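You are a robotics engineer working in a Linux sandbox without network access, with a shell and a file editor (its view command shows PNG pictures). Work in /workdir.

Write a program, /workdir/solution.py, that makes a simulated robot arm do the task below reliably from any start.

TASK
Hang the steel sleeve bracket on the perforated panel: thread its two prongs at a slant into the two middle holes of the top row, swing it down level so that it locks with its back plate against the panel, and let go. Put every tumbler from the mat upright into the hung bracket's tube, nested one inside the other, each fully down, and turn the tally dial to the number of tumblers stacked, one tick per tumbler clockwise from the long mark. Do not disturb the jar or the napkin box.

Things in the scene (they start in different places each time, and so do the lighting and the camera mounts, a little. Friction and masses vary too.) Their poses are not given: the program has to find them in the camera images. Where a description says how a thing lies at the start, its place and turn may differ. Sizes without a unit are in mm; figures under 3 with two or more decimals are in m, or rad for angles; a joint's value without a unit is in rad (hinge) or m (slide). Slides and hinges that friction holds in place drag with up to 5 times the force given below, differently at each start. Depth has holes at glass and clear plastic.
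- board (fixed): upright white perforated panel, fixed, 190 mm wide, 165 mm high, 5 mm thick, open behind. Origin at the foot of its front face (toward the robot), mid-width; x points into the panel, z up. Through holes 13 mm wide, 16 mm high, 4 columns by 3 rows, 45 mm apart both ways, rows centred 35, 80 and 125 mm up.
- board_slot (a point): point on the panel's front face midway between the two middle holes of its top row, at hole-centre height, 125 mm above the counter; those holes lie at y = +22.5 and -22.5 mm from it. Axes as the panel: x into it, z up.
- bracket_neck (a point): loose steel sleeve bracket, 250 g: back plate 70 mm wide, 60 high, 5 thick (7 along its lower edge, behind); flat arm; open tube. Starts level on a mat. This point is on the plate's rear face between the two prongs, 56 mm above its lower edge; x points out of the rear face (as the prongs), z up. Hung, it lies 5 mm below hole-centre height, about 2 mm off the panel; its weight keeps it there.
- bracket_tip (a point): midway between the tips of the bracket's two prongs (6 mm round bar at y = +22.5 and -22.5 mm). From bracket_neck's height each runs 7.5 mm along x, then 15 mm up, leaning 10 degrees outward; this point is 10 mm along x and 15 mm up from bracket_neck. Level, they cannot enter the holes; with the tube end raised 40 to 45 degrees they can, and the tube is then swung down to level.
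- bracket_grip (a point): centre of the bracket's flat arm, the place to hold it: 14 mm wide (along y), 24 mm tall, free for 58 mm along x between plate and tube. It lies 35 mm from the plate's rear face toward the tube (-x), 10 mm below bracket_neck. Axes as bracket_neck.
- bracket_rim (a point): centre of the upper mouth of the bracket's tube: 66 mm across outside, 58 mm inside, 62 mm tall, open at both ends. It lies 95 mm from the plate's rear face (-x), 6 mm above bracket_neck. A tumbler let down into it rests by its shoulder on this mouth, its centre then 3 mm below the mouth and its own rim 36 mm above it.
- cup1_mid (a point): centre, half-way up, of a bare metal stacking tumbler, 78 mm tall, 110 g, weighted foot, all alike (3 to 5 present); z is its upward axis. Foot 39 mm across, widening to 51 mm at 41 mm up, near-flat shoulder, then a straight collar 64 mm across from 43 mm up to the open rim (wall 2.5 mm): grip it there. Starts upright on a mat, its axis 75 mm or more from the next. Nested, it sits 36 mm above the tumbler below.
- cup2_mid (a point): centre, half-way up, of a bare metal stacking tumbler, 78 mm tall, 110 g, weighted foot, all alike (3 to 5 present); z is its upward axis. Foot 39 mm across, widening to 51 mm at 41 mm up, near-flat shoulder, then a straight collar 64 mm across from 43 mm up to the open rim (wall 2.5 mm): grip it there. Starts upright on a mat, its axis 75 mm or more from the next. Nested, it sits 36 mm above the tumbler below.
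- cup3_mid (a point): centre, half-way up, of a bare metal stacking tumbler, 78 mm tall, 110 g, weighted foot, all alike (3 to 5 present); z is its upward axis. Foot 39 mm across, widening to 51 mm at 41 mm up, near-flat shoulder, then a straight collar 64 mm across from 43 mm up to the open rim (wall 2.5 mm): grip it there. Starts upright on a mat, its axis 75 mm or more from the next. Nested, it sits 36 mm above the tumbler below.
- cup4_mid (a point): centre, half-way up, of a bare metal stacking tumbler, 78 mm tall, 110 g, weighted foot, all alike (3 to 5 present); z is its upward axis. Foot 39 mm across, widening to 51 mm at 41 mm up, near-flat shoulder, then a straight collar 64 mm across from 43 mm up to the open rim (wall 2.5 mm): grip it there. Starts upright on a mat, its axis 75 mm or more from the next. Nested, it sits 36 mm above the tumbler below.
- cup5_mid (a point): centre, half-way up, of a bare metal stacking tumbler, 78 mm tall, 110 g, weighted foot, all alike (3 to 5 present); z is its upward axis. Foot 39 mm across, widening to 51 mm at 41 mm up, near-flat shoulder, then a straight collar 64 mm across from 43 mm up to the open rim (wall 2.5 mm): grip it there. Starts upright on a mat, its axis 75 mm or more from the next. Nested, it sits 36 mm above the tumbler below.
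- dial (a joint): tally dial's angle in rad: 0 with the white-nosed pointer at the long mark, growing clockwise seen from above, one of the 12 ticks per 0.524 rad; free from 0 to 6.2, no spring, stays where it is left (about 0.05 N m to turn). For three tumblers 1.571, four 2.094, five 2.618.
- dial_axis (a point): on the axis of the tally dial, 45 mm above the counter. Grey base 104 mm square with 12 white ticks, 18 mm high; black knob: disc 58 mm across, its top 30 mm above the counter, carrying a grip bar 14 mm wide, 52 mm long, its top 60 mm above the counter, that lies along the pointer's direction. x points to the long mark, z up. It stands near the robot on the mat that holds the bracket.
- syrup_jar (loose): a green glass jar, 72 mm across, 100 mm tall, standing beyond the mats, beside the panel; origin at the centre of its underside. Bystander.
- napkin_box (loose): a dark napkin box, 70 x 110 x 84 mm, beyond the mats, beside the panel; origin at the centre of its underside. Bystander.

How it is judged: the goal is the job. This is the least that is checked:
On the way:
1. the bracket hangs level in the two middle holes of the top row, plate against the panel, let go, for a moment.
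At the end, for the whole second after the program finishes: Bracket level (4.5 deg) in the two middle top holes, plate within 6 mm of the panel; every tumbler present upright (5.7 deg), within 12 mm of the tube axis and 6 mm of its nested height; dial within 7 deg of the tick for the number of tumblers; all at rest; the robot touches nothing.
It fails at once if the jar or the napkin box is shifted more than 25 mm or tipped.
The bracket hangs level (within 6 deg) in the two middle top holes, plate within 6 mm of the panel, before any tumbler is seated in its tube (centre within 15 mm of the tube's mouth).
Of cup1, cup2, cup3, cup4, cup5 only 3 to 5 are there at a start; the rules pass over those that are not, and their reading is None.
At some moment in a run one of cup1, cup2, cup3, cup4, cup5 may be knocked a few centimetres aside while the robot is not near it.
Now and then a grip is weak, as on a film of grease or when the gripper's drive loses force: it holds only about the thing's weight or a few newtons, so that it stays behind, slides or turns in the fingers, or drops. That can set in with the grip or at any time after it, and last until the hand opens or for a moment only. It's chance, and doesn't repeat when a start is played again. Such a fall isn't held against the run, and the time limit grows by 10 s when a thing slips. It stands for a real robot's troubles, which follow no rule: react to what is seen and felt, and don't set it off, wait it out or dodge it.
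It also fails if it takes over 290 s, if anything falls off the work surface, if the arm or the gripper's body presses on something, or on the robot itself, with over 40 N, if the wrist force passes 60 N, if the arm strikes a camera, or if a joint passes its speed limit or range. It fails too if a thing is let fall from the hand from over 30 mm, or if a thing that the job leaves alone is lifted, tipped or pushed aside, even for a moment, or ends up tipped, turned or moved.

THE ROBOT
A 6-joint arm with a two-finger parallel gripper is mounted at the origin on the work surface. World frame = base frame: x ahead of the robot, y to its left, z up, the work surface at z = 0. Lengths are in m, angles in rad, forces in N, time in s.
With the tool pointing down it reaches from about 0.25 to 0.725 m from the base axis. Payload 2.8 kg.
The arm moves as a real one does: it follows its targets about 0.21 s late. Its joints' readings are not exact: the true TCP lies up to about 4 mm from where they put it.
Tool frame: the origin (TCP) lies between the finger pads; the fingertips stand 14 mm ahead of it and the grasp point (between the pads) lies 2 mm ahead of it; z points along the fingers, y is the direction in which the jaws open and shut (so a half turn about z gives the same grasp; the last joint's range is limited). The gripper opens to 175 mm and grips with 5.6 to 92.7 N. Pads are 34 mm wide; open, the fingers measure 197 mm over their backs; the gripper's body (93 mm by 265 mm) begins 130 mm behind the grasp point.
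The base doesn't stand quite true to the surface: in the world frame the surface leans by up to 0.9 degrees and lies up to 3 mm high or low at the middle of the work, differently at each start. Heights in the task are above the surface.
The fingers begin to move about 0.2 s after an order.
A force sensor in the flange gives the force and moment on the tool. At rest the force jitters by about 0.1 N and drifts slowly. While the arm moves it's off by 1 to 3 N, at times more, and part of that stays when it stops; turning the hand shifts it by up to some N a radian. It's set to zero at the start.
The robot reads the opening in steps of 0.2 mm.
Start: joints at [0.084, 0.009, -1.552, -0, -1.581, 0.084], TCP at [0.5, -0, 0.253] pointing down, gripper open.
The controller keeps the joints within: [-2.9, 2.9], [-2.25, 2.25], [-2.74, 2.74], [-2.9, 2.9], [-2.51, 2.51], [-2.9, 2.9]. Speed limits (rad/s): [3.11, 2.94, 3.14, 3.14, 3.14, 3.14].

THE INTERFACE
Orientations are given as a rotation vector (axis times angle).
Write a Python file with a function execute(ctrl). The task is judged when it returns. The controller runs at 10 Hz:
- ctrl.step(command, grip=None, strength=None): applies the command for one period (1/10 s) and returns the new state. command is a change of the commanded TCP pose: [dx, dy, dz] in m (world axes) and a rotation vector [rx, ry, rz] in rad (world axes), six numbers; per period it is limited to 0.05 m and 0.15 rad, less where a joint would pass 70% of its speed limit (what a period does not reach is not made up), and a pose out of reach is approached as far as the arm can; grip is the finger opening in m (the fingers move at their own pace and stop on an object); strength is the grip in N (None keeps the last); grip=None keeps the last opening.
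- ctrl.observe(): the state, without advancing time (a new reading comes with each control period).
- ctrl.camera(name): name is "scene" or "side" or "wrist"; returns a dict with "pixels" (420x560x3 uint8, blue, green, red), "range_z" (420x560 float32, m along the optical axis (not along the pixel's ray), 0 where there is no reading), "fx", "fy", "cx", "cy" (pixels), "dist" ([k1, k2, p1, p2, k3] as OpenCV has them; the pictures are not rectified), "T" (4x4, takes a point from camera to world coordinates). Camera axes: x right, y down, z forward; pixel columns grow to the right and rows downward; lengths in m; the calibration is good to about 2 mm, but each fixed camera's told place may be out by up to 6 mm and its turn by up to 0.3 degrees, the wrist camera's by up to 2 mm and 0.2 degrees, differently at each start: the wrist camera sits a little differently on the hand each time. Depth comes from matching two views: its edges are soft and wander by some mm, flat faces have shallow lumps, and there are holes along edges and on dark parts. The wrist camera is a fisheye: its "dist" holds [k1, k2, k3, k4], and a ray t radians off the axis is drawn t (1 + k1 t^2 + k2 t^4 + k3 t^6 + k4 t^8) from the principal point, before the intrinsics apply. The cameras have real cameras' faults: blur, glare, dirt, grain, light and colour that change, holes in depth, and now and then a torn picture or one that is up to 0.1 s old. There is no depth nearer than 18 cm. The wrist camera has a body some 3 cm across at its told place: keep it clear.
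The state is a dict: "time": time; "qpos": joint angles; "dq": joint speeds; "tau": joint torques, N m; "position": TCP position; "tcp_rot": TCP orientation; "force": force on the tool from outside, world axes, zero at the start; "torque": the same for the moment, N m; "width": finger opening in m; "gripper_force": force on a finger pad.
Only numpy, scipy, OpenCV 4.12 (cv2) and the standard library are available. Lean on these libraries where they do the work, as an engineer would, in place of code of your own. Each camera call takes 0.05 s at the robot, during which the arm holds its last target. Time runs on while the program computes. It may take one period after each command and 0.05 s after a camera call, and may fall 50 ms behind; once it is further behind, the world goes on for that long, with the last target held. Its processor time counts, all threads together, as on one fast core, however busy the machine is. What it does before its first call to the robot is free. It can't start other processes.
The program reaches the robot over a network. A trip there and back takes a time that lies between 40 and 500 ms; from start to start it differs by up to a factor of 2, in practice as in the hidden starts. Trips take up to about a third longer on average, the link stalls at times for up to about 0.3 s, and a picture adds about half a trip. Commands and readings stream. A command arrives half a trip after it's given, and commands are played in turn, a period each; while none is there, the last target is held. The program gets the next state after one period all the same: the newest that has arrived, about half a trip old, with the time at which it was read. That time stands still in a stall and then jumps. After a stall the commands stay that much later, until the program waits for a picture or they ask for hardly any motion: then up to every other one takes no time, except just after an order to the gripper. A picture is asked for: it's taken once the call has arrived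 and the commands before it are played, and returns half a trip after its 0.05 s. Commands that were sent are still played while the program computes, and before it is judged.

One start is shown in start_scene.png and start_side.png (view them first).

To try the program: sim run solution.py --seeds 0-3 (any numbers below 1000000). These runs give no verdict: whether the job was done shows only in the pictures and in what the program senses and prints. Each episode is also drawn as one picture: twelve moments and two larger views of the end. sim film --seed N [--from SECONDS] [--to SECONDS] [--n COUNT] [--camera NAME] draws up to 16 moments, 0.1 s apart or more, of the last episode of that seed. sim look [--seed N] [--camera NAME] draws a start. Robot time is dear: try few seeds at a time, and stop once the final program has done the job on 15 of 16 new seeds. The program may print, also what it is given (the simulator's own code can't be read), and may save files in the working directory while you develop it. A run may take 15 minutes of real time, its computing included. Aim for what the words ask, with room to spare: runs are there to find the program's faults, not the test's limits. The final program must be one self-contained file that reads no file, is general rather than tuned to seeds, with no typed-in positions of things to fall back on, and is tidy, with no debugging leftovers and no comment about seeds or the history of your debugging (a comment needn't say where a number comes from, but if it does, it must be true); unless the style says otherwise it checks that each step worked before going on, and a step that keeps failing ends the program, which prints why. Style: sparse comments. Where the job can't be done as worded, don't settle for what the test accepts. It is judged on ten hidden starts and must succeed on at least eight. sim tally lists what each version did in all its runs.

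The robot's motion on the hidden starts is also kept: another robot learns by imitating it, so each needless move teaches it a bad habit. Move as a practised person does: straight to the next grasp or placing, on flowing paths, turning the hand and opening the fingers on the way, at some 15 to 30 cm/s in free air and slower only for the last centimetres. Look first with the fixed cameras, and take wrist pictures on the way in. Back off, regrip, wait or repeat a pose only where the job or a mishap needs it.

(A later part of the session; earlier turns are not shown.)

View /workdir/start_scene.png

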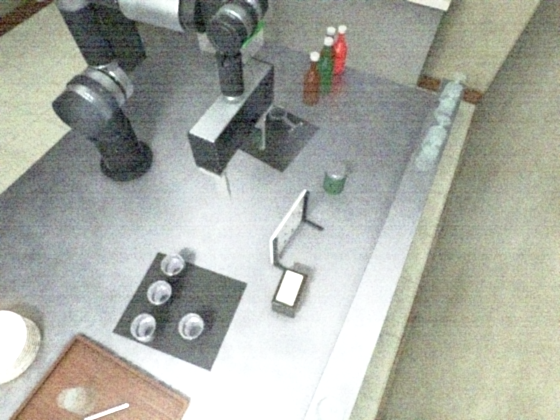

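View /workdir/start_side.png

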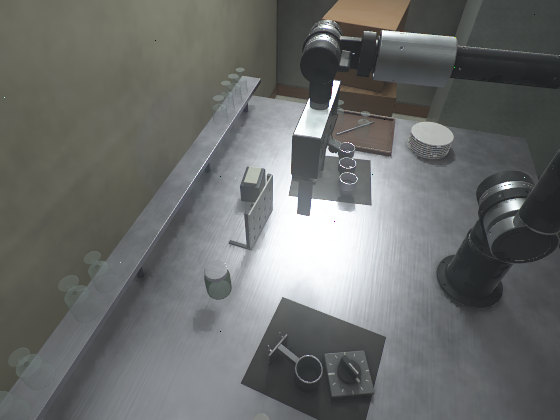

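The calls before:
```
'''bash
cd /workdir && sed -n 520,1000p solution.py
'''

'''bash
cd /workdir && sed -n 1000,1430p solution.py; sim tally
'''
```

```text
        return np.where(hidden, 0, grey[..., 0] - grey[..., 1:].max(-1)).mean(1)

    nudges = np.radians(np.arange(-8, 8.1, 0.5))
    ticks = streak((yaw + nudges[:, None] + TICK * np.arange(12)).ravel(), [0.045, 0.048], 0.018, 0.005)
    yaw += nudges[ndimage.gaussian_filter1d(ticks.reshape(-1, 12).mean(1), 2).argmax()]
    sides = yaw + np.arange(4) * np.pi / 2
    ends = yaw_of(knob) + np.array([0, np.pi])
    return dict(centre=centre, floor=lift, sides=sides, ends=ends,
                marks=streak(sides, np.linspace(0.036, 0.041, 4), 0.018, 0.007),
                noses=streak(ends, np.linspace(0.012, 0.022, 5), 0.06, 0.0045))


def elect(options, votes):
    """The option (an angle) that the (angle, weight) votes favour, and its lead."""
    tally = np.array([sum(max(w, 0) for angle, w in votes if abs(wrap(angle - option)) < 0.5) for option in options])
    return options[tally.argmax()], tally.max() - np.sort(tally)[-2]


def find_clutter(views):
    """Columns (x, y, radius, top) over everything tall that the views show."""
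    points = between(np.vstack([view.solid() for view in views]), 0.07, 0.3)
    hand = np.abs(local(views[0].hand, points))
    robot = (apart(points, np.zeros(2)) < 0.22) | ((hand[:, 0] < 0.06) & (hand[:, 1] < 0.15) & (points[:, 2] > 0.2))
    points = points[~robot & (np.abs(points[:, 0] - 0.5) < 0.37) & (np.abs(points[:, 1]) < 0.7)]
    cells, label, count = np.unique(np.round(points[:, :2] / 0.012) @ [1, 1j], return_inverse=True, return_counts=True)
    tops = ndimage.maximum(points[:, 2], label, np.arange(len(cells)))
    return np.c_[cells.real * 0.012, cells.imag * 0.012, np.where(tops > 0.15, 0.025, 0.007), tops][count >= 3]


# ---------------------------------------------------------------- paths

def wrist_of(poses):
    """The wrist's place as seen from the shoulder, and the direction in which the fingers point."""
    poses = np.atleast_2d(poses)
    pointing = Rotation.from_euler("ZY", poses[:, 3:]).apply([0, 0, -1])
    return poses[:, :3] - HAND_LENGTH * pointing - [0, 0, SHOULDER_H], pointing


def reachable(poses):
    """Whether the arm is neither stretched nor folded right up, nor its wrist straight, at these poses."""
    wrist, pointing = wrist_of(poses)
    stretch, out = np.linalg.norm(wrist, axis=1), np.linalg.norm(wrist[:, :2], axis=1)
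    if stretch.min() < 0.23 or stretch.max() > UPPER_ARM + FOREARM - 0.012:
        return False
    slope = np.arctan2(wrist[:, 2], out) - np.arccos((FOREARM ** 2 + stretch ** 2 - UPPER_ARM ** 2) / (2 * FOREARM * stretch))
    forearm = np.c_[wrist[:, :2] * (np.cos(slope) / out)[:, None], np.sin(slope)]
    return out.min() > 0.13 and np.sum(forearm * pointing, axis=1).max() < np.cos(0.25)


def trajectory(waypoints, blend=0.05, speed=SPEED, creep=0.0):
    """One pose per period along the waypoints, corners rounded, slow over the last `creep` metres."""
    def lengths(poses):
        steps = np.diff(poses, axis=0)
        return np.maximum(np.linalg.norm(steps[:, :3], axis=1), np.linalg.norm(steps[:, 3:], axis=1) * SPEED / TURN_RATE)

    waypoints = np.array(waypoints, float)
    legs = lengths(waypoints) + 1e-9
    u = np.linspace(0, 1, 9)[:, None]
    path = [waypoints[:1]]
    for i, corner in enumerate(waypoints[1:-1]):
        before = corner + (waypoints[i] - corner) * min(blend / legs[i], 0.5)
        after = corner + (waypoints[i + 2] - corner) * min(blend / legs[i + 1], 0.5)
        path.append((1 - u) ** 2 * before + 2 * u * (1 - u) * corner + u ** 2 * after)
    path = np.vstack(path + [waypoints[-1:]])
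    along = np.r_[0, np.cumsum(lengths(path) + 1e-9)]
    s = np.linspace(0, along[-1], 300)
    left = along[-1] - s
    limit = np.sqrt(2 * ACCEL * np.minimum(np.minimum(s, left) + 2e-4, np.maximum(left - creep, 0) + 0.0018))
    # Near full stretch the elbow must turn fast.
    spare = UPPER_ARM + FOREARM - np.interp(s, along, np.linalg.norm(wrist_of(path)[0], axis=1))
    limit = np.minimum(limit, SPEED * np.clip(spare / 0.06, 0.25, 1))
    times = np.r_[0, np.cumsum(np.diff(s) / np.minimum(speed, (limit[1:] + limit[:-1]) / 2))]
    count = int(np.ceil(times[-1] / DT))
    at = np.interp(np.linspace(0, times[-1], count + 1)[1:], times, s)
    return np.column_stack([np.interp(at, along, column) for column in path.T])


def as_followed(start, poses):
    """The poses that the lagging arm passes through."""
    held = np.vstack([poses, poses[-1:].repeat(4, 0)]) - start
    return start + signal.lfilter([0.55], [1, -0.45], held, axis=0)


def hand_balls(width):
    """Balls (x, y, z, radius) that outline the fingers, the gripper's underside and the camera."""
    side = width / 2 + 0.0055
    fingers = product((-0.012, 0, 0.012), (-side, side), (-0.008, 0.04, 0.08), [0.006])
    edges = product((-0.0405, 0.0405), np.linspace(-0.1265, 0.1265, 17), [0.134], [0.006])
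    ends = product((-0.024, -0.008, 0.008, 0.024), (-0.1265, 0.1265), [0.134], [0.006])
    flanks = product((-0.0345, 0.0345), np.linspace(-0.12, 0.12, 9), [0.175], [0.012])
    middle = product([0], np.linspace(-0.09, 0.09, 5), [0.148], [0.02])
    return np.array([*fingers, *edges, *ends, *flanks, *middle, (0.079, 0.025, 0.229, 0.035)])


def load_balls(shape, held):
    return np.c_[apply(held, shape.outline), np.zeros(len(shape.outline))]




def clearances(poses, balls, columns, horizon=0.09):
    """For each pose of the hand, the least gap between its balls and the columns, up to `horizon`."""
    poses = np.atleast_2d(poses)
    R = Rotation.from_euler("ZY", poses[:, 3:]).as_matrix()
    gaps = np.full(len(poses), horizon)
    for i, p in enumerate(np.einsum("nij,kj->nki", R, balls[:, :3]) + poses[:, None, :3]):
        outside = np.maximum(p[:, :2].min(0) - columns[:, :2], columns[:, :2] - p[:, :2].max(0)).max(1)
        near = columns[np.maximum(outside - columns[:, 2], p[:, 2].min() - columns[:, 3]) < horizon]
        sideways = cdist(p[:, :2], near[:, :2]) - near[:, 2]
        gaps[i] = (np.maximum(sideways, p[:, 2:] - near[:, 3]) - balls[:, 3:]).min(initial=horizon)
    return gaps


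def clear_route(start, goal, balls, columns, rise, drop, margin=0.02):
    """The lowest arc from start to goal that keeps its margin, or as much as the ends allow."""
    ends = clearances([start, goal], balls, columns)
    if ends[1] < -0.008:
        raise Failure("there is no room for the hand where it must go")
    extra = np.arange(0, 0.25, 0.035)
    best = None
    for up, down in sorted(product(rise + extra, drop + extra), key=sum):
        corners = raised(start, up), raised(goal, down)
        if best and (max(corner[2] for corner in corners) > 0.44 or not reachable(corners)):
            continue
        poses = trajectory([start, *corners, goal])
        passed = as_followed(start, poses)
        need = np.full(len(passed), margin)
        for end, gap in zip((start, goal), ends):
            need = np.minimum(need, gap - 0.002 + 0.3 * apart(passed[:, :2], end[:2]))
        slack = np.min(clearances(passed, balls, columns) - need)
        if slack >= 0:
            return poses
        if best is None or slack > best[0] + 0.002:
            best = slack, poses
    if best[0] < -margin - 0.004:
        raise Failure("there is no clear way to go on")
    return best[1]


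# ---------------------------------------------------------------- the arm

class Arm:
    def __init__(self, ctrl):
        self.ctrl = ctrl
        self.state = ctrl.observe()
        self.grip, self.strength = self.width, CUP_FORCE
        self.held_width, self.weak_readings, self.mount = 0.0, 0, None
        self.set_counter(np.eye(4))
        self.start_feeling()

    def set_counter(self, counter):
        self.counter, self.to_counter = counter, np.linalg.inv(counter)
        self.target = self.hand()
        self.pose = np.r_[self.target[:3, 3], yaw_of(self.target), pitch_of(self.target)]

    def hand(self):
        tool = frame(self.state["position"], Rotation.from_rotvec(self.state["tcp_rot"]).as_matrix())
        return self.to_counter @ tool @ TOOL_IN_HAND

    def here(self):
        T = self.hand()
        return np.r_[T[:3, 3], self.pose[3] + wrap(yaw_of(T) - self.pose[3]), pitch_of(T)]

    @property
    def width(self):
        return self.state["width"]

    @property
    def force(self):
        return self.to_counter[:3, :3] @ self.state["force"]

    def send(self, pose):
        T, R = pose_frame(pose), self.counter[:3, :3]
        shift = T[:3, 3] - self.target[:3, 3]
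        spin = Rotation.from_matrix(T[:3, :3] @ self.target[:3, :3].T).as_rotvec()
        self.pose, self.target = np.array(pose), T
        before = self.state["time"]
        self.state = self.ctrl.step(np.r_[R @ shift, R @ spin], grip=self.grip, strength=self.strength)
        if self.state["time"] > before:
            weak = self.state["gripper_force"] < 0.8 * self.strength
            self.weak_readings = self.weak_readings + 1 if weak else 0

    def hold(self, periods):
        for _ in range(periods):
            self.send(self.pose)

    def follow(self, poses, stop=None, bump=20.0, settle=0):
        """Play the poses; False if `stop` said so or the hand met more than `bump` newtons."""
        rest, angles = self.force, self.pose[3:]
        for pose in [*poses, *[poses[-1]] * settle]:
            self.send(pose)
            # The force reading shifts as the hand turns.
            allowed = bump + 6 * min(np.linalg.norm(pose[3:] - angles), 2)
            if np.linalg.norm(self.force - rest) > allowed and np.linalg.norm(self.force) > np.linalg.norm(rest):
                self.ease_off()
                return False
            if stop and stop():
                return False
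        return True

    def move(self, *waypoints, speed=SPEED, creep=0.0, blend=0.05, **guards):
        return self.follow(trajectory([self.pose, *waypoints], blend, speed, creep), **guards)

    def start_feeling(self):
        self.rest, self.rest_torque, self.give = self.force, self.state["torque"], np.zeros(3)

    def comply(self, poses, limit, stop, spinning=False):
        """Play the poses, giving way to contact; False if `stop` said so or the push passed `limit`."""
        for pose in poses:
            push = self.force - self.rest
            if spinning:
                # About an upright tool the moments stay true while the sideways force readings shift.
                moment = self.state["torque"] - self.rest_torque
                push[:2] = -moment[1] / SENSOR_LEVER, moment[0] / SENSOR_LEVER
            if np.linalg.norm(push) > limit:
                self.ease_off()
                return False
            if stop():
                return False
            self.give += np.clip([5e-5, 5e-5, 3e-5] * (push - np.clip(push, -2.5, 2.5)), -6e-4, 6e-4)
            self.send(pose + np.r_[self.give, 0, 0])
        return True

    def ease_off(self):
        """Bring the target back to where the hand has got to."""
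        start, end = self.pose, self.here()
        count = int(max(np.linalg.norm((end - start)[:3]) / 0.04, np.linalg.norm((end - start)[3:]) / 0.12)) + 1
        for pose in np.linspace(start, end, count + 1)[1:]:
            self.send(pose)

    def close(self, strength):
        self.grip, self.strength = 0.0, strength
        for period in range(20):
            before = self.width
            self.hold(1)
            if abs(self.width - before) < 3e-4 and (not self.weak_readings or period > 8):
                break
        return self.width

    def grasp(self, width, strength, tolerance=0.004):
        """Close on something of this width; a limp grip is opened and taken again."""
        opening = self.grip
        for _ in range(2):
            if abs(self.close(strength) - width) > tolerance:
                return False
            self.held_width = self.width
            if not self.limp():
                return True
            self.release(opening)
        return False

    def limp(self):
        return self.weak_readings > 1

    def empty(self):
        return self.width < self.held_width - 0.006

    def failing(self):
        return self.empty() or self.limp()

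    def release(self, width):
        held, self.grip = self.width, width
        for _ in range(15):
            self.hold(1)
            if self.width > min(held + 0.004, width - 0.002):
                break

    def look(self, name="wrist"):
        shot = self.ctrl.camera(name)
        self.state = self.ctrl.observe()
        return self.view(name, shot)

    def view(self, name, shot):
        hand = self.hand()
        if name == "wrist":
            # The camera's own pose says where the hand was at the moment of the picture.
            camera = self.to_counter @ shot["T"]
            if self.mount is None:
                self.mount = np.linalg.inv(camera) @ hand
            hand = camera @ self.mount
        return View(name, shot, self.to_counter, hand, self.width)

    def passing_look(self):
        """A wrist picture as the hand comes to rest; retaken at rest if the hand is not where it was sent."""
        view = self.look()
        on_course = np.all(np.abs(self.here() - self.pose) < [0.008, 0.008, 0.02, 0.05, 0.04])
        return view if on_course else self.still_look()

    def still_look(self):
        """A wrist picture at rest; also takes up any gap between the commanded and the read pose."""
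        self.hold(3)
        for _ in range(3 * TRIES):
            view = self.look()
            if np.abs(self.state["dq"]).max() < 0.025:
                self.target, self.pose = self.hand(), self.here()
                return view
        raise Failure("the arm does not come to rest")


# ---------------------------------------------------------------- the job

class Job:
    def __init__(self, ctrl):
        self.arm = Arm(ctrl)
        self.bracket = self.slot = self.mouth = self.dial = self.clutter = None
        self.cups, self.strewn, self.total, self.stacked = [], [], 0, 0
        self.mark_votes, self.nose_votes = [], []

    def run(self):
        self.survey()
        self.hang_bracket()
        # Next to the tube, the dial goes first: the turning gripper would sweep through the stack.
        dial_first = apart(self.dial["centre"], self.mouth) < 0.19
        if dial_first:
            self.set_dial(self.total)
        self.stack_cups()
        if not dial_first:
            self.set_dial(self.stacked)
        elif self.stacked != self.total:
            raise Failure("the dial's count is wrong and the stack is in the way")
        print(f"done: {self.stacked} tumblers stacked and tallied")

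    # ---- what is where

    def survey(self):
        arm = self.arm
        for _ in range(TRIES):
            shots = {name: arm.ctrl.camera(name) for name in CAMERAS[::-1]}
            a, b, c = arm.view("wrist", shots["wrist"]).plane
            arm.set_counter(arm.counter @ frame([0, 0, c], Rotation.from_rotvec([b, -a, 0]).as_matrix()))
            views = [arm.view(name, shots[name]) for name in CAMERAS]
            clouds = [view.standing() for view in views]
            self.bracket, self.cups = find_loose(clouds)
            self.slot = next((slot for slot in map(find_panel, clouds) if slot is not None), None)
            if self.bracket is None or self.slot is None or not 1 <= len(self.cups) <= 5:
                continue
            for view, cloud in list(zip(views, clouds))[::-1]:
                centre = find_dial(cloud, apply(self.bracket, MOUTH))
                if centre is not None:
                    self.read_dial(view, centre)
            if self.dial is not None:
                break
        else:
            raise Failure("the cameras do not show the bracket, the panel, the dial and the tumblers")
        self.total = max(len(self.cups), 3)
        clutter = find_clutter(views)
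        known = np.all(np.abs(local(self.slot, clutter[:, :3])[:, :2]) < [0.04, 0.125], axis=1)
        for centre in [*self.cups, self.bracket[:3, 3], apply(self.bracket, MOUTH)]:
            known |= apart(clutter, centre) < 0.062
        self.clutter = clutter[~known]

    def columns(self, without=None):
        """Columns (x, y, radius, top) to keep clear of: everything but the tumbler at `without`."""
        def at_panel(spots, radius, top):
            return [(*apply(self.slot, np.array([x, y, 0]))[:2], radius, top) for x, y in spots]

        columns = at_panel(product([0.004], np.linspace(-0.09, 0.09, 19)), 0.006, 0.165)
        columns += at_panel([(0.011, -0.089), (0.011, 0.089)], 0.008, 0.165)
        columns += [(*self.dial["centre"], 0.03, 0.06), (*self.dial["centre"], 0.07, 0.018)]
        columns += [(*cup, 0.032, CUP_H) for cup in self.cups if without is None or apart(cup, without) > 0.03]
        if self.mouth is not None:
            columns += [(*self.mouth[:2], 0.034, self.stack_top())]
            columns += at_panel([(-0.05, 0), (-0.03, 0), (-0.01, -0.025), (-0.01, 0.025)], 0.012, 0.126)
        return np.vstack([columns + self.strewn, self.clutter])

    def stack_top(self):
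        return self.mouth[2] + CUP_NEST * self.stacked

    def travel(self, goal, load=None, rise=0.0, drop=0.02, stop=None):
        """Fly to `goal` on a clear arc; False if `stop` cut it short."""
        arm = self.arm
        if not reachable(goal):
            raise Failure("a thing lies out of reach")
        balls = hand_balls(max(arm.width, arm.grip))
        if load is not None:
            balls = np.vstack([balls, load])
        if arm.follow(clear_route(arm.pose, goal, balls, self.columns(), rise, drop), stop):
            return True
        if stop and stop():
            return False
        raise Failure("the hand met something on its way")

    def reach_in(self, grasp, width, strength, tolerance=0.004):
        """Go the last stretch along the fingers and grasp; failing that, come back out."""
        arm, opening = self.arm, self.arm.grip
        if arm.move(withdrawn(grasp, 0.055), grasp, creep=0.008, blend=0.025, bump=9.0):
            arm.start_feeling()
            if arm.grasp(width, strength, tolerance):
                return True
        self.let_go(opening)
        return False

    def let_go(self, opening, distance=0.085):
        self.arm.release(opening)
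        self.arm.move(withdrawn(self.arm.pose, distance))

    # ---- mishaps

    def set_down(self, shape, held, opening, pitch, yaws, next_pitch=0.0, rooms=(0.025,)):
        """Stand the held thing on the nearest free spot, the hand at this pitch, with room for the next grasp."""
        arm = self.arm
        load = load_balls(shape, held)
        height = 0.002 - (load[:, :3] @ turn(0, pitch).T)[:, 2].min()
        balls, columns, here = np.vstack([hand_balls(opening), load]), self.columns(), arm.here()
        offsets = sorted(product(np.arange(-7, 8) * 0.04, repeat=2), key=np.linalg.norm)

        def free(pose, room):
            if not (0.36 < np.hypot(*pose[:2]) < 0.66 and abs(pose[1]) < 0.46 and reachable(pose)):
                return False
            return (clearances(pose, balls, columns)[0] > room
                    and clearances(np.r_[pose[:4], next_pitch], hand_balls(opening), columns)[0] > room)

        barely_lifted = arm.limp() and here[2] < height + 0.03 and abs(pitch - here[4]) < 0.1
        if barely_lifted:
            pose = np.r_[here[:2], height, here[3], pitch]
        else:
            spots = [np.r_[here[:2] + offset, height, yaw, pitch] for offset, yaw in product(offsets, yaws)]
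            pose = next((spot for room in rooms for spot in spots if free(spot, room)), None)
        if pose is None:
            raise Failure("there is no free spot to set it down")
        if barely_lifted or self.travel(raised(pose, 0.03), load, rise=0.01, drop=0.0, stop=arm.empty):
            # A light grip slides before the push on the counter grows large.
            arm.strength = CUP_FORCE
            arm.move(pose, speed=0.05, bump=6.0, stop=arm.empty, settle=2)
        if arm.empty():
            self.rise_empty(opening)
        else:
            self.let_go(opening)

    def rise_empty(self, opening):
        """After losing a thing: lift the fingers clear of it, then open them."""
        arm = self.arm
        arm.move(raised(arm.pose, max(0.01, CUP_HOVER - arm.pose[2], self.rise_off_stack(1))))
        arm.grip = opening

    def look_round(self, attempt):
        """All three cameras; after a first vain try, from over the middle of the counter."""
        if attempt:
            yaw = yaw_of(self.slot) + (0.0, 0.7, -0.7)[(attempt - 1) % 3]
            self.travel(np.r_[self.slot[:2, 3] * 0.6, 0.3, yaw, 0])
        return [self.arm.still_look()] + [self.arm.look(name) for name in CAMERAS[1:]]

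    def inspect_fallen(self, shape, views):
        """Find a fallen thing, hover over it until it lies still and return its frame, or None."""
        arm, columns = self.arm, self.columns()
        heaps = (find_heap(strays(view.standing(), columns), shape.girth) for view in views)
        centre = next((heap for heap in heaps if heap is not None), None)
        if centre is None:
            return None
        yaw = np.arctan2(centre[1], centre[0])
        arm.grip = shape.girth + 0.035
        hover = np.r_[np.clip(np.linalg.norm(centre) - 0.05, 0.3, 0.68) * heading(yaw), 0.18, yaw, 0]
        while clearances(hover, hand_balls(arm.grip), columns)[0] < 0.02 and hover[2] < 0.34:
            hover[2] += 0.02
        self.travel(hover)
        last = None
        for _ in range(12):
            points = around(strays(arm.still_look().standing(), columns), centre, 0.15)
            heap = find_heap(points, shape.girth)
            if heap is None:
                return None
            if last is not None and apart(heap, last) < 0.002:
                T = measure_fallen(shape, around(points, heap, 0.7 * shape.girth + 0.015))
                return T
            centre = last = heap
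        return None

    def rescue_grasps(self, shape, T):
        """Grasps (pose, width, swing) of a fallen or hemmed-in thing, the most useful first.

        Those with a swing, the change of pitch that stands it up, come before those that only move it.
        """
        waist, outline = apply(T, np.array(shape.waist)), apply(T, shape.outline)
        outward = np.arctan2(waist[1], waist[0])
        if tilt_of(T) > 0.5:
            toward = np.arctan2(T[1, 2], T[0, 2]) if tilt_of(T) < 2.6 else yaw_of(T) + np.pi / 2
            yaw = outward + wrap(toward - outward, np.pi)
            sign, swing = np.sign(np.cos(yaw - toward)), min(tilt_of(T), np.pi / 2)
            for lean in swing / 2 + np.radians([0, -12, 12, -24]):
                yield np.r_[waist, yaw, sign * lean], shape.girth, -sign * swing
        options = []
```

```text
        options = []
        for yaw, pitch in product(outward + np.radians(np.arange(-90, 90, 7.5)), np.radians(np.arange(-50, 51, 12.5))):
            jaw = turn(yaw)[:, 1]
            across = (outline - waist) @ jaw
            pose = np.r_[waist + jaw * (across.min() + across.max()) / 2, yaw, pitch]
            options.append((pose, np.ptp(across), 0.0))
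        yield from sorted(options, key=lambda option: option[1] + 0.01 * abs(option[0][4]))

    def rescue(self, shape, T):
        """Set a fallen or hemmed-in thing down in the open, upright if it can be; False if no grasp has room."""
        arm, columns = self.arm, self.columns(without=T[:3, 3])
        for grasp, width, swing in self.rescue_grasps(shape, T):
            way, opening = [grasp, withdrawn(grasp, 0.04), withdrawn(grasp, 0.08)], min(width + 0.018, 0.175)
            if reachable(way) and clearances(way, hand_balls(opening), columns).min() > 0.002:
                break
        else:
            return False
        arm.grip = opening
        self.travel(way[-1], rise=self.rise_off_stack())
        arm.passing_look()
        if self.reach_in(grasp, width, BRACKET_FORCE, 0.025):
            self.cups = [cup for cup in self.cups if apart(cup, T[:3, 3]) > 0.03]
            held = np.linalg.inv(pose_frame(grasp)) @ T
            # Leaning across the arm's reach keeps the wrist far from straight.
            outward = np.arctan2(grasp[1], grasp[0])
            yaws = sorted(outward + np.radians([60, -60, 90, -90]), key=lambda yaw: abs(yaw - grasp[3]))
            if swing:
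                arm.move(raised(grasp, 0.06), stop=arm.empty)
                self.set_down(shape, held, opening, grasp[4] + swing, yaws)
            else:
                self.set_down(shape, held, opening, grasp[4], [grasp[3]], rooms=(0.085, 0.05, 0.025))
        return True

    # ---- the bracket

    def hang_bracket(self):
        for _ in range(2 * TRIES):
            if self.bracket is None:
                self.relocate_bracket()
            if self.mouth is None:
                held = self.pick_bracket()
                if held is not None:
                    self.hook_bracket(held)
            if self.mouth is not None:
                return
        raise Failure("the bracket could not be hung")

    def relocate_bracket(self):
        for attempt in range(2 * TRIES):
            views = self.look_round(attempt)
            if self.confirm_hung(views[0]):
                return
            self.bracket = find_loose([view.standing() for view in views])[0]
            if self.bracket is None:
                self.bracket = self.inspect_fallen(BRACKET, views)
            if self.bracket is not None:
                if tilt_of(self.bracket) < 0.6:
                    return
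                if not self.rescue(BRACKET, self.bracket):
                    raise Failure("the fallen bracket lies where the hand cannot take it")
        raise Failure("the bracket is lost")

    def bracket_grasp(self):
        """The grasp with the most lean that leaves the gripper room; with less lean it sits nearer the tube."""
        balls, columns = hand_balls(BRACKET_OPEN), self.columns()
        grasps, gaps = [], []
        for lean in LEANS:
            grip = np.array([np.interp(lean, np.radians([8, 32]), [-0.0385, -0.030]), 0, -0.007])
            grasp = np.r_[apply(self.bracket, grip), yaw_of(self.bracket), pitch_of(self.bracket) - lean]
            way = [grasp, withdrawn(grasp, 0.085)]
            grasps.append(grasp)
            gaps.append(min(clearances(way, balls, columns).min(), 0.004) if reachable(way) else -1)
        if max(gaps) < -0.008:
            raise Failure("the bracket lies where the hand cannot take it")
        return grasps[np.argmax(gaps)]

    def off_panel(self, points):
        p = local(self.slot, points)
        return points[(np.abs(p[:, 0] - 0.008) > 0.0105) | (np.abs(p[:, 1]) > 0.1)]

    def pick_bracket(self):
        """Returns the neck's frame in the hand, or None."""
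        arm = self.arm
        arm.grip = BRACKET_OPEN
        self.travel(withdrawn(self.bracket_grasp(), 0.085))
        arm.hold(1)
        view = arm.passing_look()
        points = self.off_panel(around(view.points, apply(self.bracket, MOUTH / 2), 0.11))
        self.bracket = measure_bracket(view, between(points, 0.022, 0.13), [self.bracket])
        if self.bracket is None:
            return None
        grasp = self.bracket_grasp()
        if not self.reach_in(grasp, 0.014, BRACKET_FORCE):
            return None
        held, self.bracket = np.linalg.inv(pose_frame(grasp)) @ self.bracket, None
        return held

    def held_bracket(self, view, held):
        """The neck's frame in the hand, or None."""
        points = self.off_panel(around(view.points, view.hand[:3, 3], 0.12))
        points = between(points, max(0.022, view.hand[2, 3] - 0.1), view.hand[2, 3] + 0.07)
        swings = np.radians([0, -15, -30, -45, 15, -60])
        seen = measure_bracket(view, points, (view.hand @ frame([0, 0, 0], turn(0, s)) @ held for s in swings))
        return None if seen is None else np.linalg.inv(view.hand) @ seen

    def neck_pose(self, held, x, z, slant):
        """The hand's pose that puts the neck at x, z (mm) from the slot at this slant (degrees)."""
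        yaw, pitch = yaw_of(self.slot), np.radians(slant) - pitch_of(held)
        return np.r_[apply(self.slot, np.array([x, 0, z]) / 1000) - turn(yaw, pitch) @ held[:3, 3], yaw, pitch]

    def sighting_pose(self, held):
        """Level before the panel, the further back the less the hand leans, so the camera sees its face."""
        return self.neck_pose(held, -80 - 210 * max(LEANS[0] - pitch_of(held), 0), 28, 0)

    def can_hang(self, held):
        """Whether, held like this, the slanted bracket is in reach and the fingers clear the panel's top."""
        pose = self.neck_pose(held, *THREAD[-1])
        edge = local(pose_frame(pose), apply(self.slot, np.array([0, 0, 0.04])))
        return edge[0] > 0.0195 and -0.012 < local(held, np.zeros(3))[2] < 0 and reachable(pose)

    def hook_bracket(self, held):
        """Carry the grasped bracket to the panel and hang it; on a mishap it ends up out of the hand."""
        arm = self.arm
        arrived = self.travel(self.sighting_pose(held), load_balls(BRACKET, held), 0.08, 0.0, arm.failing)
        for _ in range(TRIES):
            if arm.empty():
                break
            view = arm.still_look() if arrived else arm.look()
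            seen = self.held_bracket(view, held)
            held = held if seen is None else seen
            if not arrived or arm.failing() or not self.can_hang(held):
                break
            slot = measure_slot(view, self.slot)
            if seen is None or slot is None:
                continue
            self.slot = slot
            if self.thread(held) and self.lock(held):
                self.let_go(BRACKET_OPEN)
                arm.hold(1)
                self.confirm_hung(arm.look())
                return
            if not arm.empty():
                self.unthread(held)
        if arm.empty():
            self.rise_empty(BRACKET_OPEN)
        else:
            self.set_down(BRACKET, held, BRACKET_OPEN, -pitch_of(held), [arm.pose[3]], -LEANS[0])

    def thread(self, held):
        arm = self.arm
        entry = [self.neck_pose(held, *spot) for spot in THREAD]
        if not arm.move(self.neck_pose(held, -45, 0, 38), entry[0], creep=0.008, stop=arm.failing, bump=12.0):
            return False
        arm.hold(1)
        arm.start_feeling()
        return arm.comply(trajectory(entry, speed=0.018), 12.0, arm.failing)

    def lock(self, held):
        """Swing the threaded bracket down; True once it is seen level with its neck at the holes."""
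        arm = self.arm
        spots = SWING
        for _ in range(TRIES):
            swing = [self.neck_pose(held, *spot) for spot in spots]
            arm.comply([*trajectory(swing[:-2], speed=0.12), *trajectory(swing[-3:], speed=0.05)], 30.0, arm.empty)
            arm.hold(2)
            view = arm.look()
            seen = self.held_bracket(view, held)
            if seen is None:
                spots = SWING[-1:] * 3
                continue
            held, neck = seen, np.linalg.inv(self.slot) @ view.hand @ seen
            if np.any(np.abs(neck[:3, 3]) > [0.009, 0.007, 0.009]):
                return False
            slant = np.degrees(pitch_of(neck))
            if slant < 7:
                return True
            spots = [(neck[0, 3] * 1000, neck[2, 3] * 1000, slant), *(spot for spot in SWING if spot[2] < slant)]
            arm.start_feeling()
        return False

    def unthread(self, held):
        """Back out the way the prongs went in."""
        arm = self.arm
        way = [self.neck_pose(held, *spot) for spot in (*THREAD, *SWING[1:])]
        reached = np.argmin([np.linalg.norm((pose - arm.here()) * [1, 1, 1, 0, 0.05]) for pose in way])
        if apart(way[reached], arm.pose) < 0.012:
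            arm.comply(trajectory([arm.pose - np.r_[arm.give, 0, 0], *way[:reached][::-1], way[0]], speed=0.04), 35.0, arm.empty)
        arm.move(self.neck_pose(held, -45, 0, 38), self.sighting_pose(held), stop=arm.empty)

    def confirm_hung(self, view):
        expected = self.slot @ frame(HUNG)
        points = self.off_panel(between(around(view.points, apply(expected, MOUTH / 2), 0.11), 0.05, 0.15))
        seen = measure_bracket(view, points, [expected])
        if seen is not None and tilt_of(seen) < 0.07 and np.linalg.norm((seen - expected)[:3, 3]) < 0.007:
            self.mouth = apply(seen, MOUTH)
        return self.mouth is not None

    # ---- the tumblers

    def stack_cups(self):
        misses = 0
        while misses < 2 * TRIES:
            if not self.cups:
                self.check_stack()
                if not self.cups:
                    return
            misses = 0 if self.pick_cup() and self.place_cup() else misses + 1
        raise Failure("a tumbler could not be stacked")

    def check_stack(self):
        """With no tumbler known to be left: see that the stack holds them all."""
        arm = self.arm
        if self.rise_off_stack():
            arm.move(raised(arm.pose, self.rise_off_stack()))
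        view = arm.look()
        self.note_cups(view)
        if self.dial_turn(0)[2] < 30:
            self.read_dial(view, self.dial["centre"], votes_only=True)
        if stack_count([view], self.mouth) != self.stacked or self.stacked + len(self.cups) < self.total:
            self.account_for_cups()

    def account_for_cups(self):
        """Look until every tumbler is in the stack or standing, and stand up those that lie."""
        self.strewn = []
        for attempt in range(2 * TRIES):
            views = self.look_round(attempt)
            self.stacked = stack_count(views, self.mouth)
            self.cups = self.standing_cups(views)
            fallen = None
            if self.stacked + len(self.cups) < self.total:
                fallen = self.inspect_fallen(CUP, views)
            if fallen is not None and tilt_of(fallen) < 0.5:
                self.cups.append(fallen[:2, 3])
            elif fallen is not None and self.rescue(CUP, fallen):
                self.note_cups(self.arm.still_look())
            elif fallen is not None:
                if not self.cups:
                    raise Failure("a fallen tumbler lies where the hand cannot take it")
                # Hemmed in: its neighbours go first.
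                self.strewn = [(*apply(fallen, np.array([0, 0, z]))[:2], 0.034, 0.072) for z in (-0.015, -0.055)]
                return
            if self.stacked + len(self.cups) >= self.total:
                return
        raise Failure("a tumbler is lost")

    def standing_cups(self, views):
        cups = find_loose([view.standing() for view in views])[1]
        return [cup for cup in cups if apart(np.vstack([self.clutter[:, :3], self.mouth]), cup).min() > 0.02]

    def note_cups(self, view):
        """Bring the list of standing tumblers up to date with a wrist picture."""
        seen = self.standing_cups([view])
        for cup in self.cups:
            gone = np.mean(view.beyond(np.r_[cup, 0] + circle(0, 0.07, RING_R, 12)) > 0.025) > 0.7
            if not gone and all(apart(cup, other) > 0.056 for other in seen):
                seen.append(cup)
        self.cups = seen

    def cup_grasp(self, cup, yaw_now, enough=0.012):
        """The best grasp of a standing tumbler, and its merit: the room it leaves, less a toll for turning."""
        yaws = yaw_of(self.slot) + np.radians(np.arange(-100, 101, 5))
        poses = np.array([(*cup, CUP_H - CUP_GRIP_DEPTH, yaw, 0) for yaw in yaws])
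        balls, columns = hand_balls(CUP_OPEN), self.columns(cup)
        finger = balls[:, 2] < 0.1
        room = np.minimum(clearances(poses, balls[finger], columns), clearances(poses, balls[~finger], columns) - 0.008)
        merit = np.minimum(room, enough) - 0.003 * np.abs(yaws - yaw_now)
        return poses[merit.argmax()], merit.max()

    def next_grasp(self, yaw_now):
        """Of the tumblers with room around them, the nearest to the stack, while that is still low."""
        options = [self.cup_grasp(cup, yaw_now) for cup in self.cups]
        return max(options, key=lambda option: min(option[1], 0.003) - 0.03 * apart(option[0], self.mouth))

    def pick_cup(self):
        arm = self.arm
        grasp, merit = self.next_grasp(yaw_of(self.slot))
        if merit < -0.003:
            if not self.rescue(CUP, frame([*grasp[:2], CUP_H])):
                raise Failure("a tumbler stands where the hand cannot take it")
            self.account_for_cups()
            return False
        arm.grip = CUP_OPEN
        self.travel(np.r_[grasp[:2], CUP_HOVER, grasp[3:]], rise=self.rise_off_stack(),
                    drop=min(0.035, apart(grasp, arm.pose)))
        view = arm.passing_look()
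        self.note_cups(view)
        cup = min(self.cups, key=lambda cup: apart(cup, grasp), default=None)
        if cup is None or apart(cup, grasp) > 0.06:
            return False
        rim = measure_cup(view.points, frame([*cup, CUP_H + view.floor(cup)]))
        if rim is None:
            self.cups = [other for other in self.cups if other is not cup]
            return False
        hover_yaw = grasp[3]
        grasp, merit = self.cup_grasp(rim[:2, 3], hover_yaw, 0.006)
        if merit < -0.004 or merit < 0 and self.next_grasp(hover_yaw)[1] > merit + 0.003:
            return False
        grasp[2] += np.clip(rim[2, 3] - CUP_H, -0.004, 0.004)
        if abs(grasp[3] - hover_yaw) > 0.2 or apart(grasp, arm.pose) > 0.015:
            self.travel(raised(grasp, 0.06), drop=0.0)
        if not self.reach_in(grasp, 0.064, CUP_FORCE):
            return False
        self.cups = [other for other in self.cups if other is not cup]
        return True

    def rise_off_stack(self, added=0):
        """How far the open fingers must go straight up to be free of the stack."""
        if self.mouth is None or apart(self.arm.pose, self.mouth) > 0.02:
            return 0.0
        return max(0.0, self.stack_top() + added * CUP_NEST + 0.05 - self.arm.pose[2])

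    def place_cup(self):
        arm = self.arm
        held = frame([0, 0, CUP_GRIP_DEPTH])
        above = np.r_[self.mouth[:2], self.stack_top() + CUP_H - CUP_GRIP_DEPTH + 0.025, yaw_of(self.slot), 0]

        def give_up():
            return arm.empty() or arm.limp() and apart(arm.pose, above) > 0.04

        if self.travel(above, load_balls(CUP, held), 0.07, 0.0, give_up) and self.seat_cup(held):
            self.stacked += 1
            return True
        if arm.empty():
            self.rise_empty(CUP_OPEN)
        else:
            self.set_down(CUP, held, CUP_OPEN, 0.0, [arm.pose[3]])
        self.note_cups(arm.still_look())
        if self.stacked + len(self.cups) != self.total:
            self.account_for_cups()
        return False

    def seat_cup(self, held):
        """From just above the stack: lower the held tumbler fully down and open the fingers."""
        arm = self.arm
        above = arm.pose
        for _ in range(TRIES - 1):
            arm.hold(1)
            view = arm.passing_look()
            guesses = (view.hand @ frame([0, 0, -slid]) @ held for slid in (0, 0.015))
            fits = (measure_cup(view.points, guess) for guess in guesses)
            rim = next((fit for fit in fits if fit is not None), None)
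            if arm.empty():
                return False
            seen = None if rim is None else np.linalg.inv(view.hand) @ rim
            if seen is None or np.linalg.norm((seen - held)[:3, 3]) > 0.03:
                continue
            top = np.r_[self.mouth[:2], self.stack_top()]
            below = measure_cup(between(view.points, 0, top[2] + 0.008), frame(top), least=100) if self.stacked else None
            if below is not None:
                top += np.clip((below[:3, 3] - top) * [0.5, 0.5, 1], -0.003, 0.003)
            elif self.stacked and np.mean(view.beyond(top + circle(0, 0, RING_R, 24)) > 0.06) > 0.3:
                return False
            seat = np.r_[top + [0, 0, CUP_NEST + 0.002] - turn(above[3]) @ seen[:3, 3], above[3:]]
            rest = arm.force
            arm.move(np.r_[seat[:2], above[2] - 0.015, seat[3:]], seat,
                     speed=0.15, creep=0.012, bump=8.0, stop=arm.empty, settle=1)
            if arm.empty():
                return False
            if arm.pose[2] < seat[2] + 0.015:
                arm.release(CUP_OPEN)
                return True
            arm.move(above)
        return False

    # ---- the dial

    def read_dial(self, view, centre, votes_only=False):
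        dial = measure_dial(view, centre)
        if dial is None:
            return False
        if not votes_only:
            self.dial = dial
        self.mark_votes += zip(dial["sides"], dial["marks"])
        self.nose_votes += zip(dial["ends"], dial["noses"])
        return True

    def dial_turn(self, count):
        """The pointer's yaw, the yaw it must gain to show `count`, and how sure the reading is."""
        mark, mark_lead = elect(self.dial["sides"], self.mark_votes)
        nose, nose_lead = elect(self.dial["ends"], self.nose_votes)
        angle = (mark - nose + 0.04) % (2 * np.pi) - 0.04
        return nose, angle - count * TICK, min(mark_lead, nose_lead)

    def dial_stroke(self, nose, needed):
        """The hand's yaw at the bar, and as much of the needed turn as the wrist allows from it."""
        centre = self.dial["centre"]
        middle = np.arctan2(centre[1], centre[0]) + np.arcsin(0.042 / np.linalg.norm(centre))
        options = []
        for bar in nose + np.pi * np.arange(-3, 4):
            start, end = np.clip([bar, bar + needed], middle - WRIST_RANGE, middle + WRIST_RANGE)
            # Pads that start a little ahead of the bar bring it along as they close.
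            if 0 <= (start - bar) * np.sign(needed) < 0.4:
                short = max(abs(bar + needed - end) - 0.02, 0)
                options.append((20 * short + abs(start - self.arm.pose[3]), start, end - start))
        return min(options)[1:]

    def set_dial(self, count):
        arm = self.arm
        yaw = self.dial_stroke(*self.dial_turn(count)[:2])[0]
        arm.grip = DIAL_OPEN
        self.travel(np.r_[self.dial["centre"] - 0.03 * heading(yaw), DIAL_HOVER, yaw, 0], drop=0.035)
        for _ in range(2 * TRIES):
            arm.hold(2)
            read = self.read_dial(arm.passing_look(), self.dial["centre"])
            nose, needed, lead = self.dial_turn(count)
            if not read or lead < 8:
                self.travel(np.r_[self.dial["centre"] - 0.06 * heading(arm.pose[3]), DIAL_HOVER, arm.pose[3], 0], drop=0.0)
                continue
            if abs(needed) < np.radians(3.5):
                return
            yaw, stroke = self.dial_stroke(nose, needed)
            grasp = np.r_[self.dial["centre"], DIAL_GRIP_H + self.dial["floor"], yaw, 0]
            if self.reach_in(grasp, 0.014, DIAL_FORCE):
                turning = trajectory([grasp, grasp + [0, 0, 0, stroke, 0]])
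                arm.comply([*turning, turning[-1]], 35.0, lambda: arm.width > 0.02, spinning=True)
                self.nose_votes = [(nose + wrap(yaw - nose, np.pi) + arm.pose[3] - yaw, 10.0)]
                self.let_go(DIAL_OPEN)
        raise Failure("the dial could not be set")


def execute(ctrl):
    try:
        Job(ctrl).run()
    except Failure as failure:
        print("stopped:", failure)
versions 1-1: 6 runs
version 2, dev.py: 2 runs, on seeds 3-4; peak wrist force 4 N, highest fall 0 mm, largest shift of a thing to be left alone 0 mm
version 3, dev.py: 1 runs, on seeds 3; peak wrist force 4 N, highest fall 0 mm, largest shift of a thing to be left alone 0 mm
version 4, dev.py: 1 runs, on seeds 4; peak wrist force 9 N, highest fall 0 mm, largest shift of a thing to be left alone 0 mm
version 5, dev.py: 3 runs, on seeds 0-2; peak wrist force 30 N, highest fall 1 mm, largest shift of a thing to be left alone 0 mm
version 6, dev.py: 2 runs, on seeds 6-7; peak wrist force 62 N, highest fall 120 mm, largest shift of a thing to be left alone 1 mm
version 7, dev.py: 2 runs, on seeds 6,8; peak wrist force 14 N, highest fall 131 mm, largest shift of a thing to be left alone 0 mm
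version 8, dev.py: 3 runs, on seeds 9-11; peak wrist force 21 N, highest fall 147 mm, largest shift of a thing to be left alone 6 mm
version 9, dev.py: 2 runs, on seeds 9,12; peak wrist force 22 N, highest fall 122 mm, largest shift of a thing to be left alone 0 mm
version 10, dev.py: 3 runs, on seeds 13-15; peak wrist force 65 N, highest fall 140 mm, largest shift of a thing to be left alone 0 mm
version 11, dev.py: 3 runs, on seeds 13-15; peak wrist force 23 N, highest fall 147 mm, largest shift of a thing to be left alone 0 mm
version 12, dev.py: 36 runs, on seeds 100-135; peak wrist force 0 N, highest fall 0 mm, largest shift of a thing to be left alone 0 mm
version 13, dev.py: 4 runs, on seeds 108,116,119,135; peak wrist force 36 N, highest fall 2 mm, largest shift of a thing to be left alone 0 mm
The program as it stands hasn't run.
```

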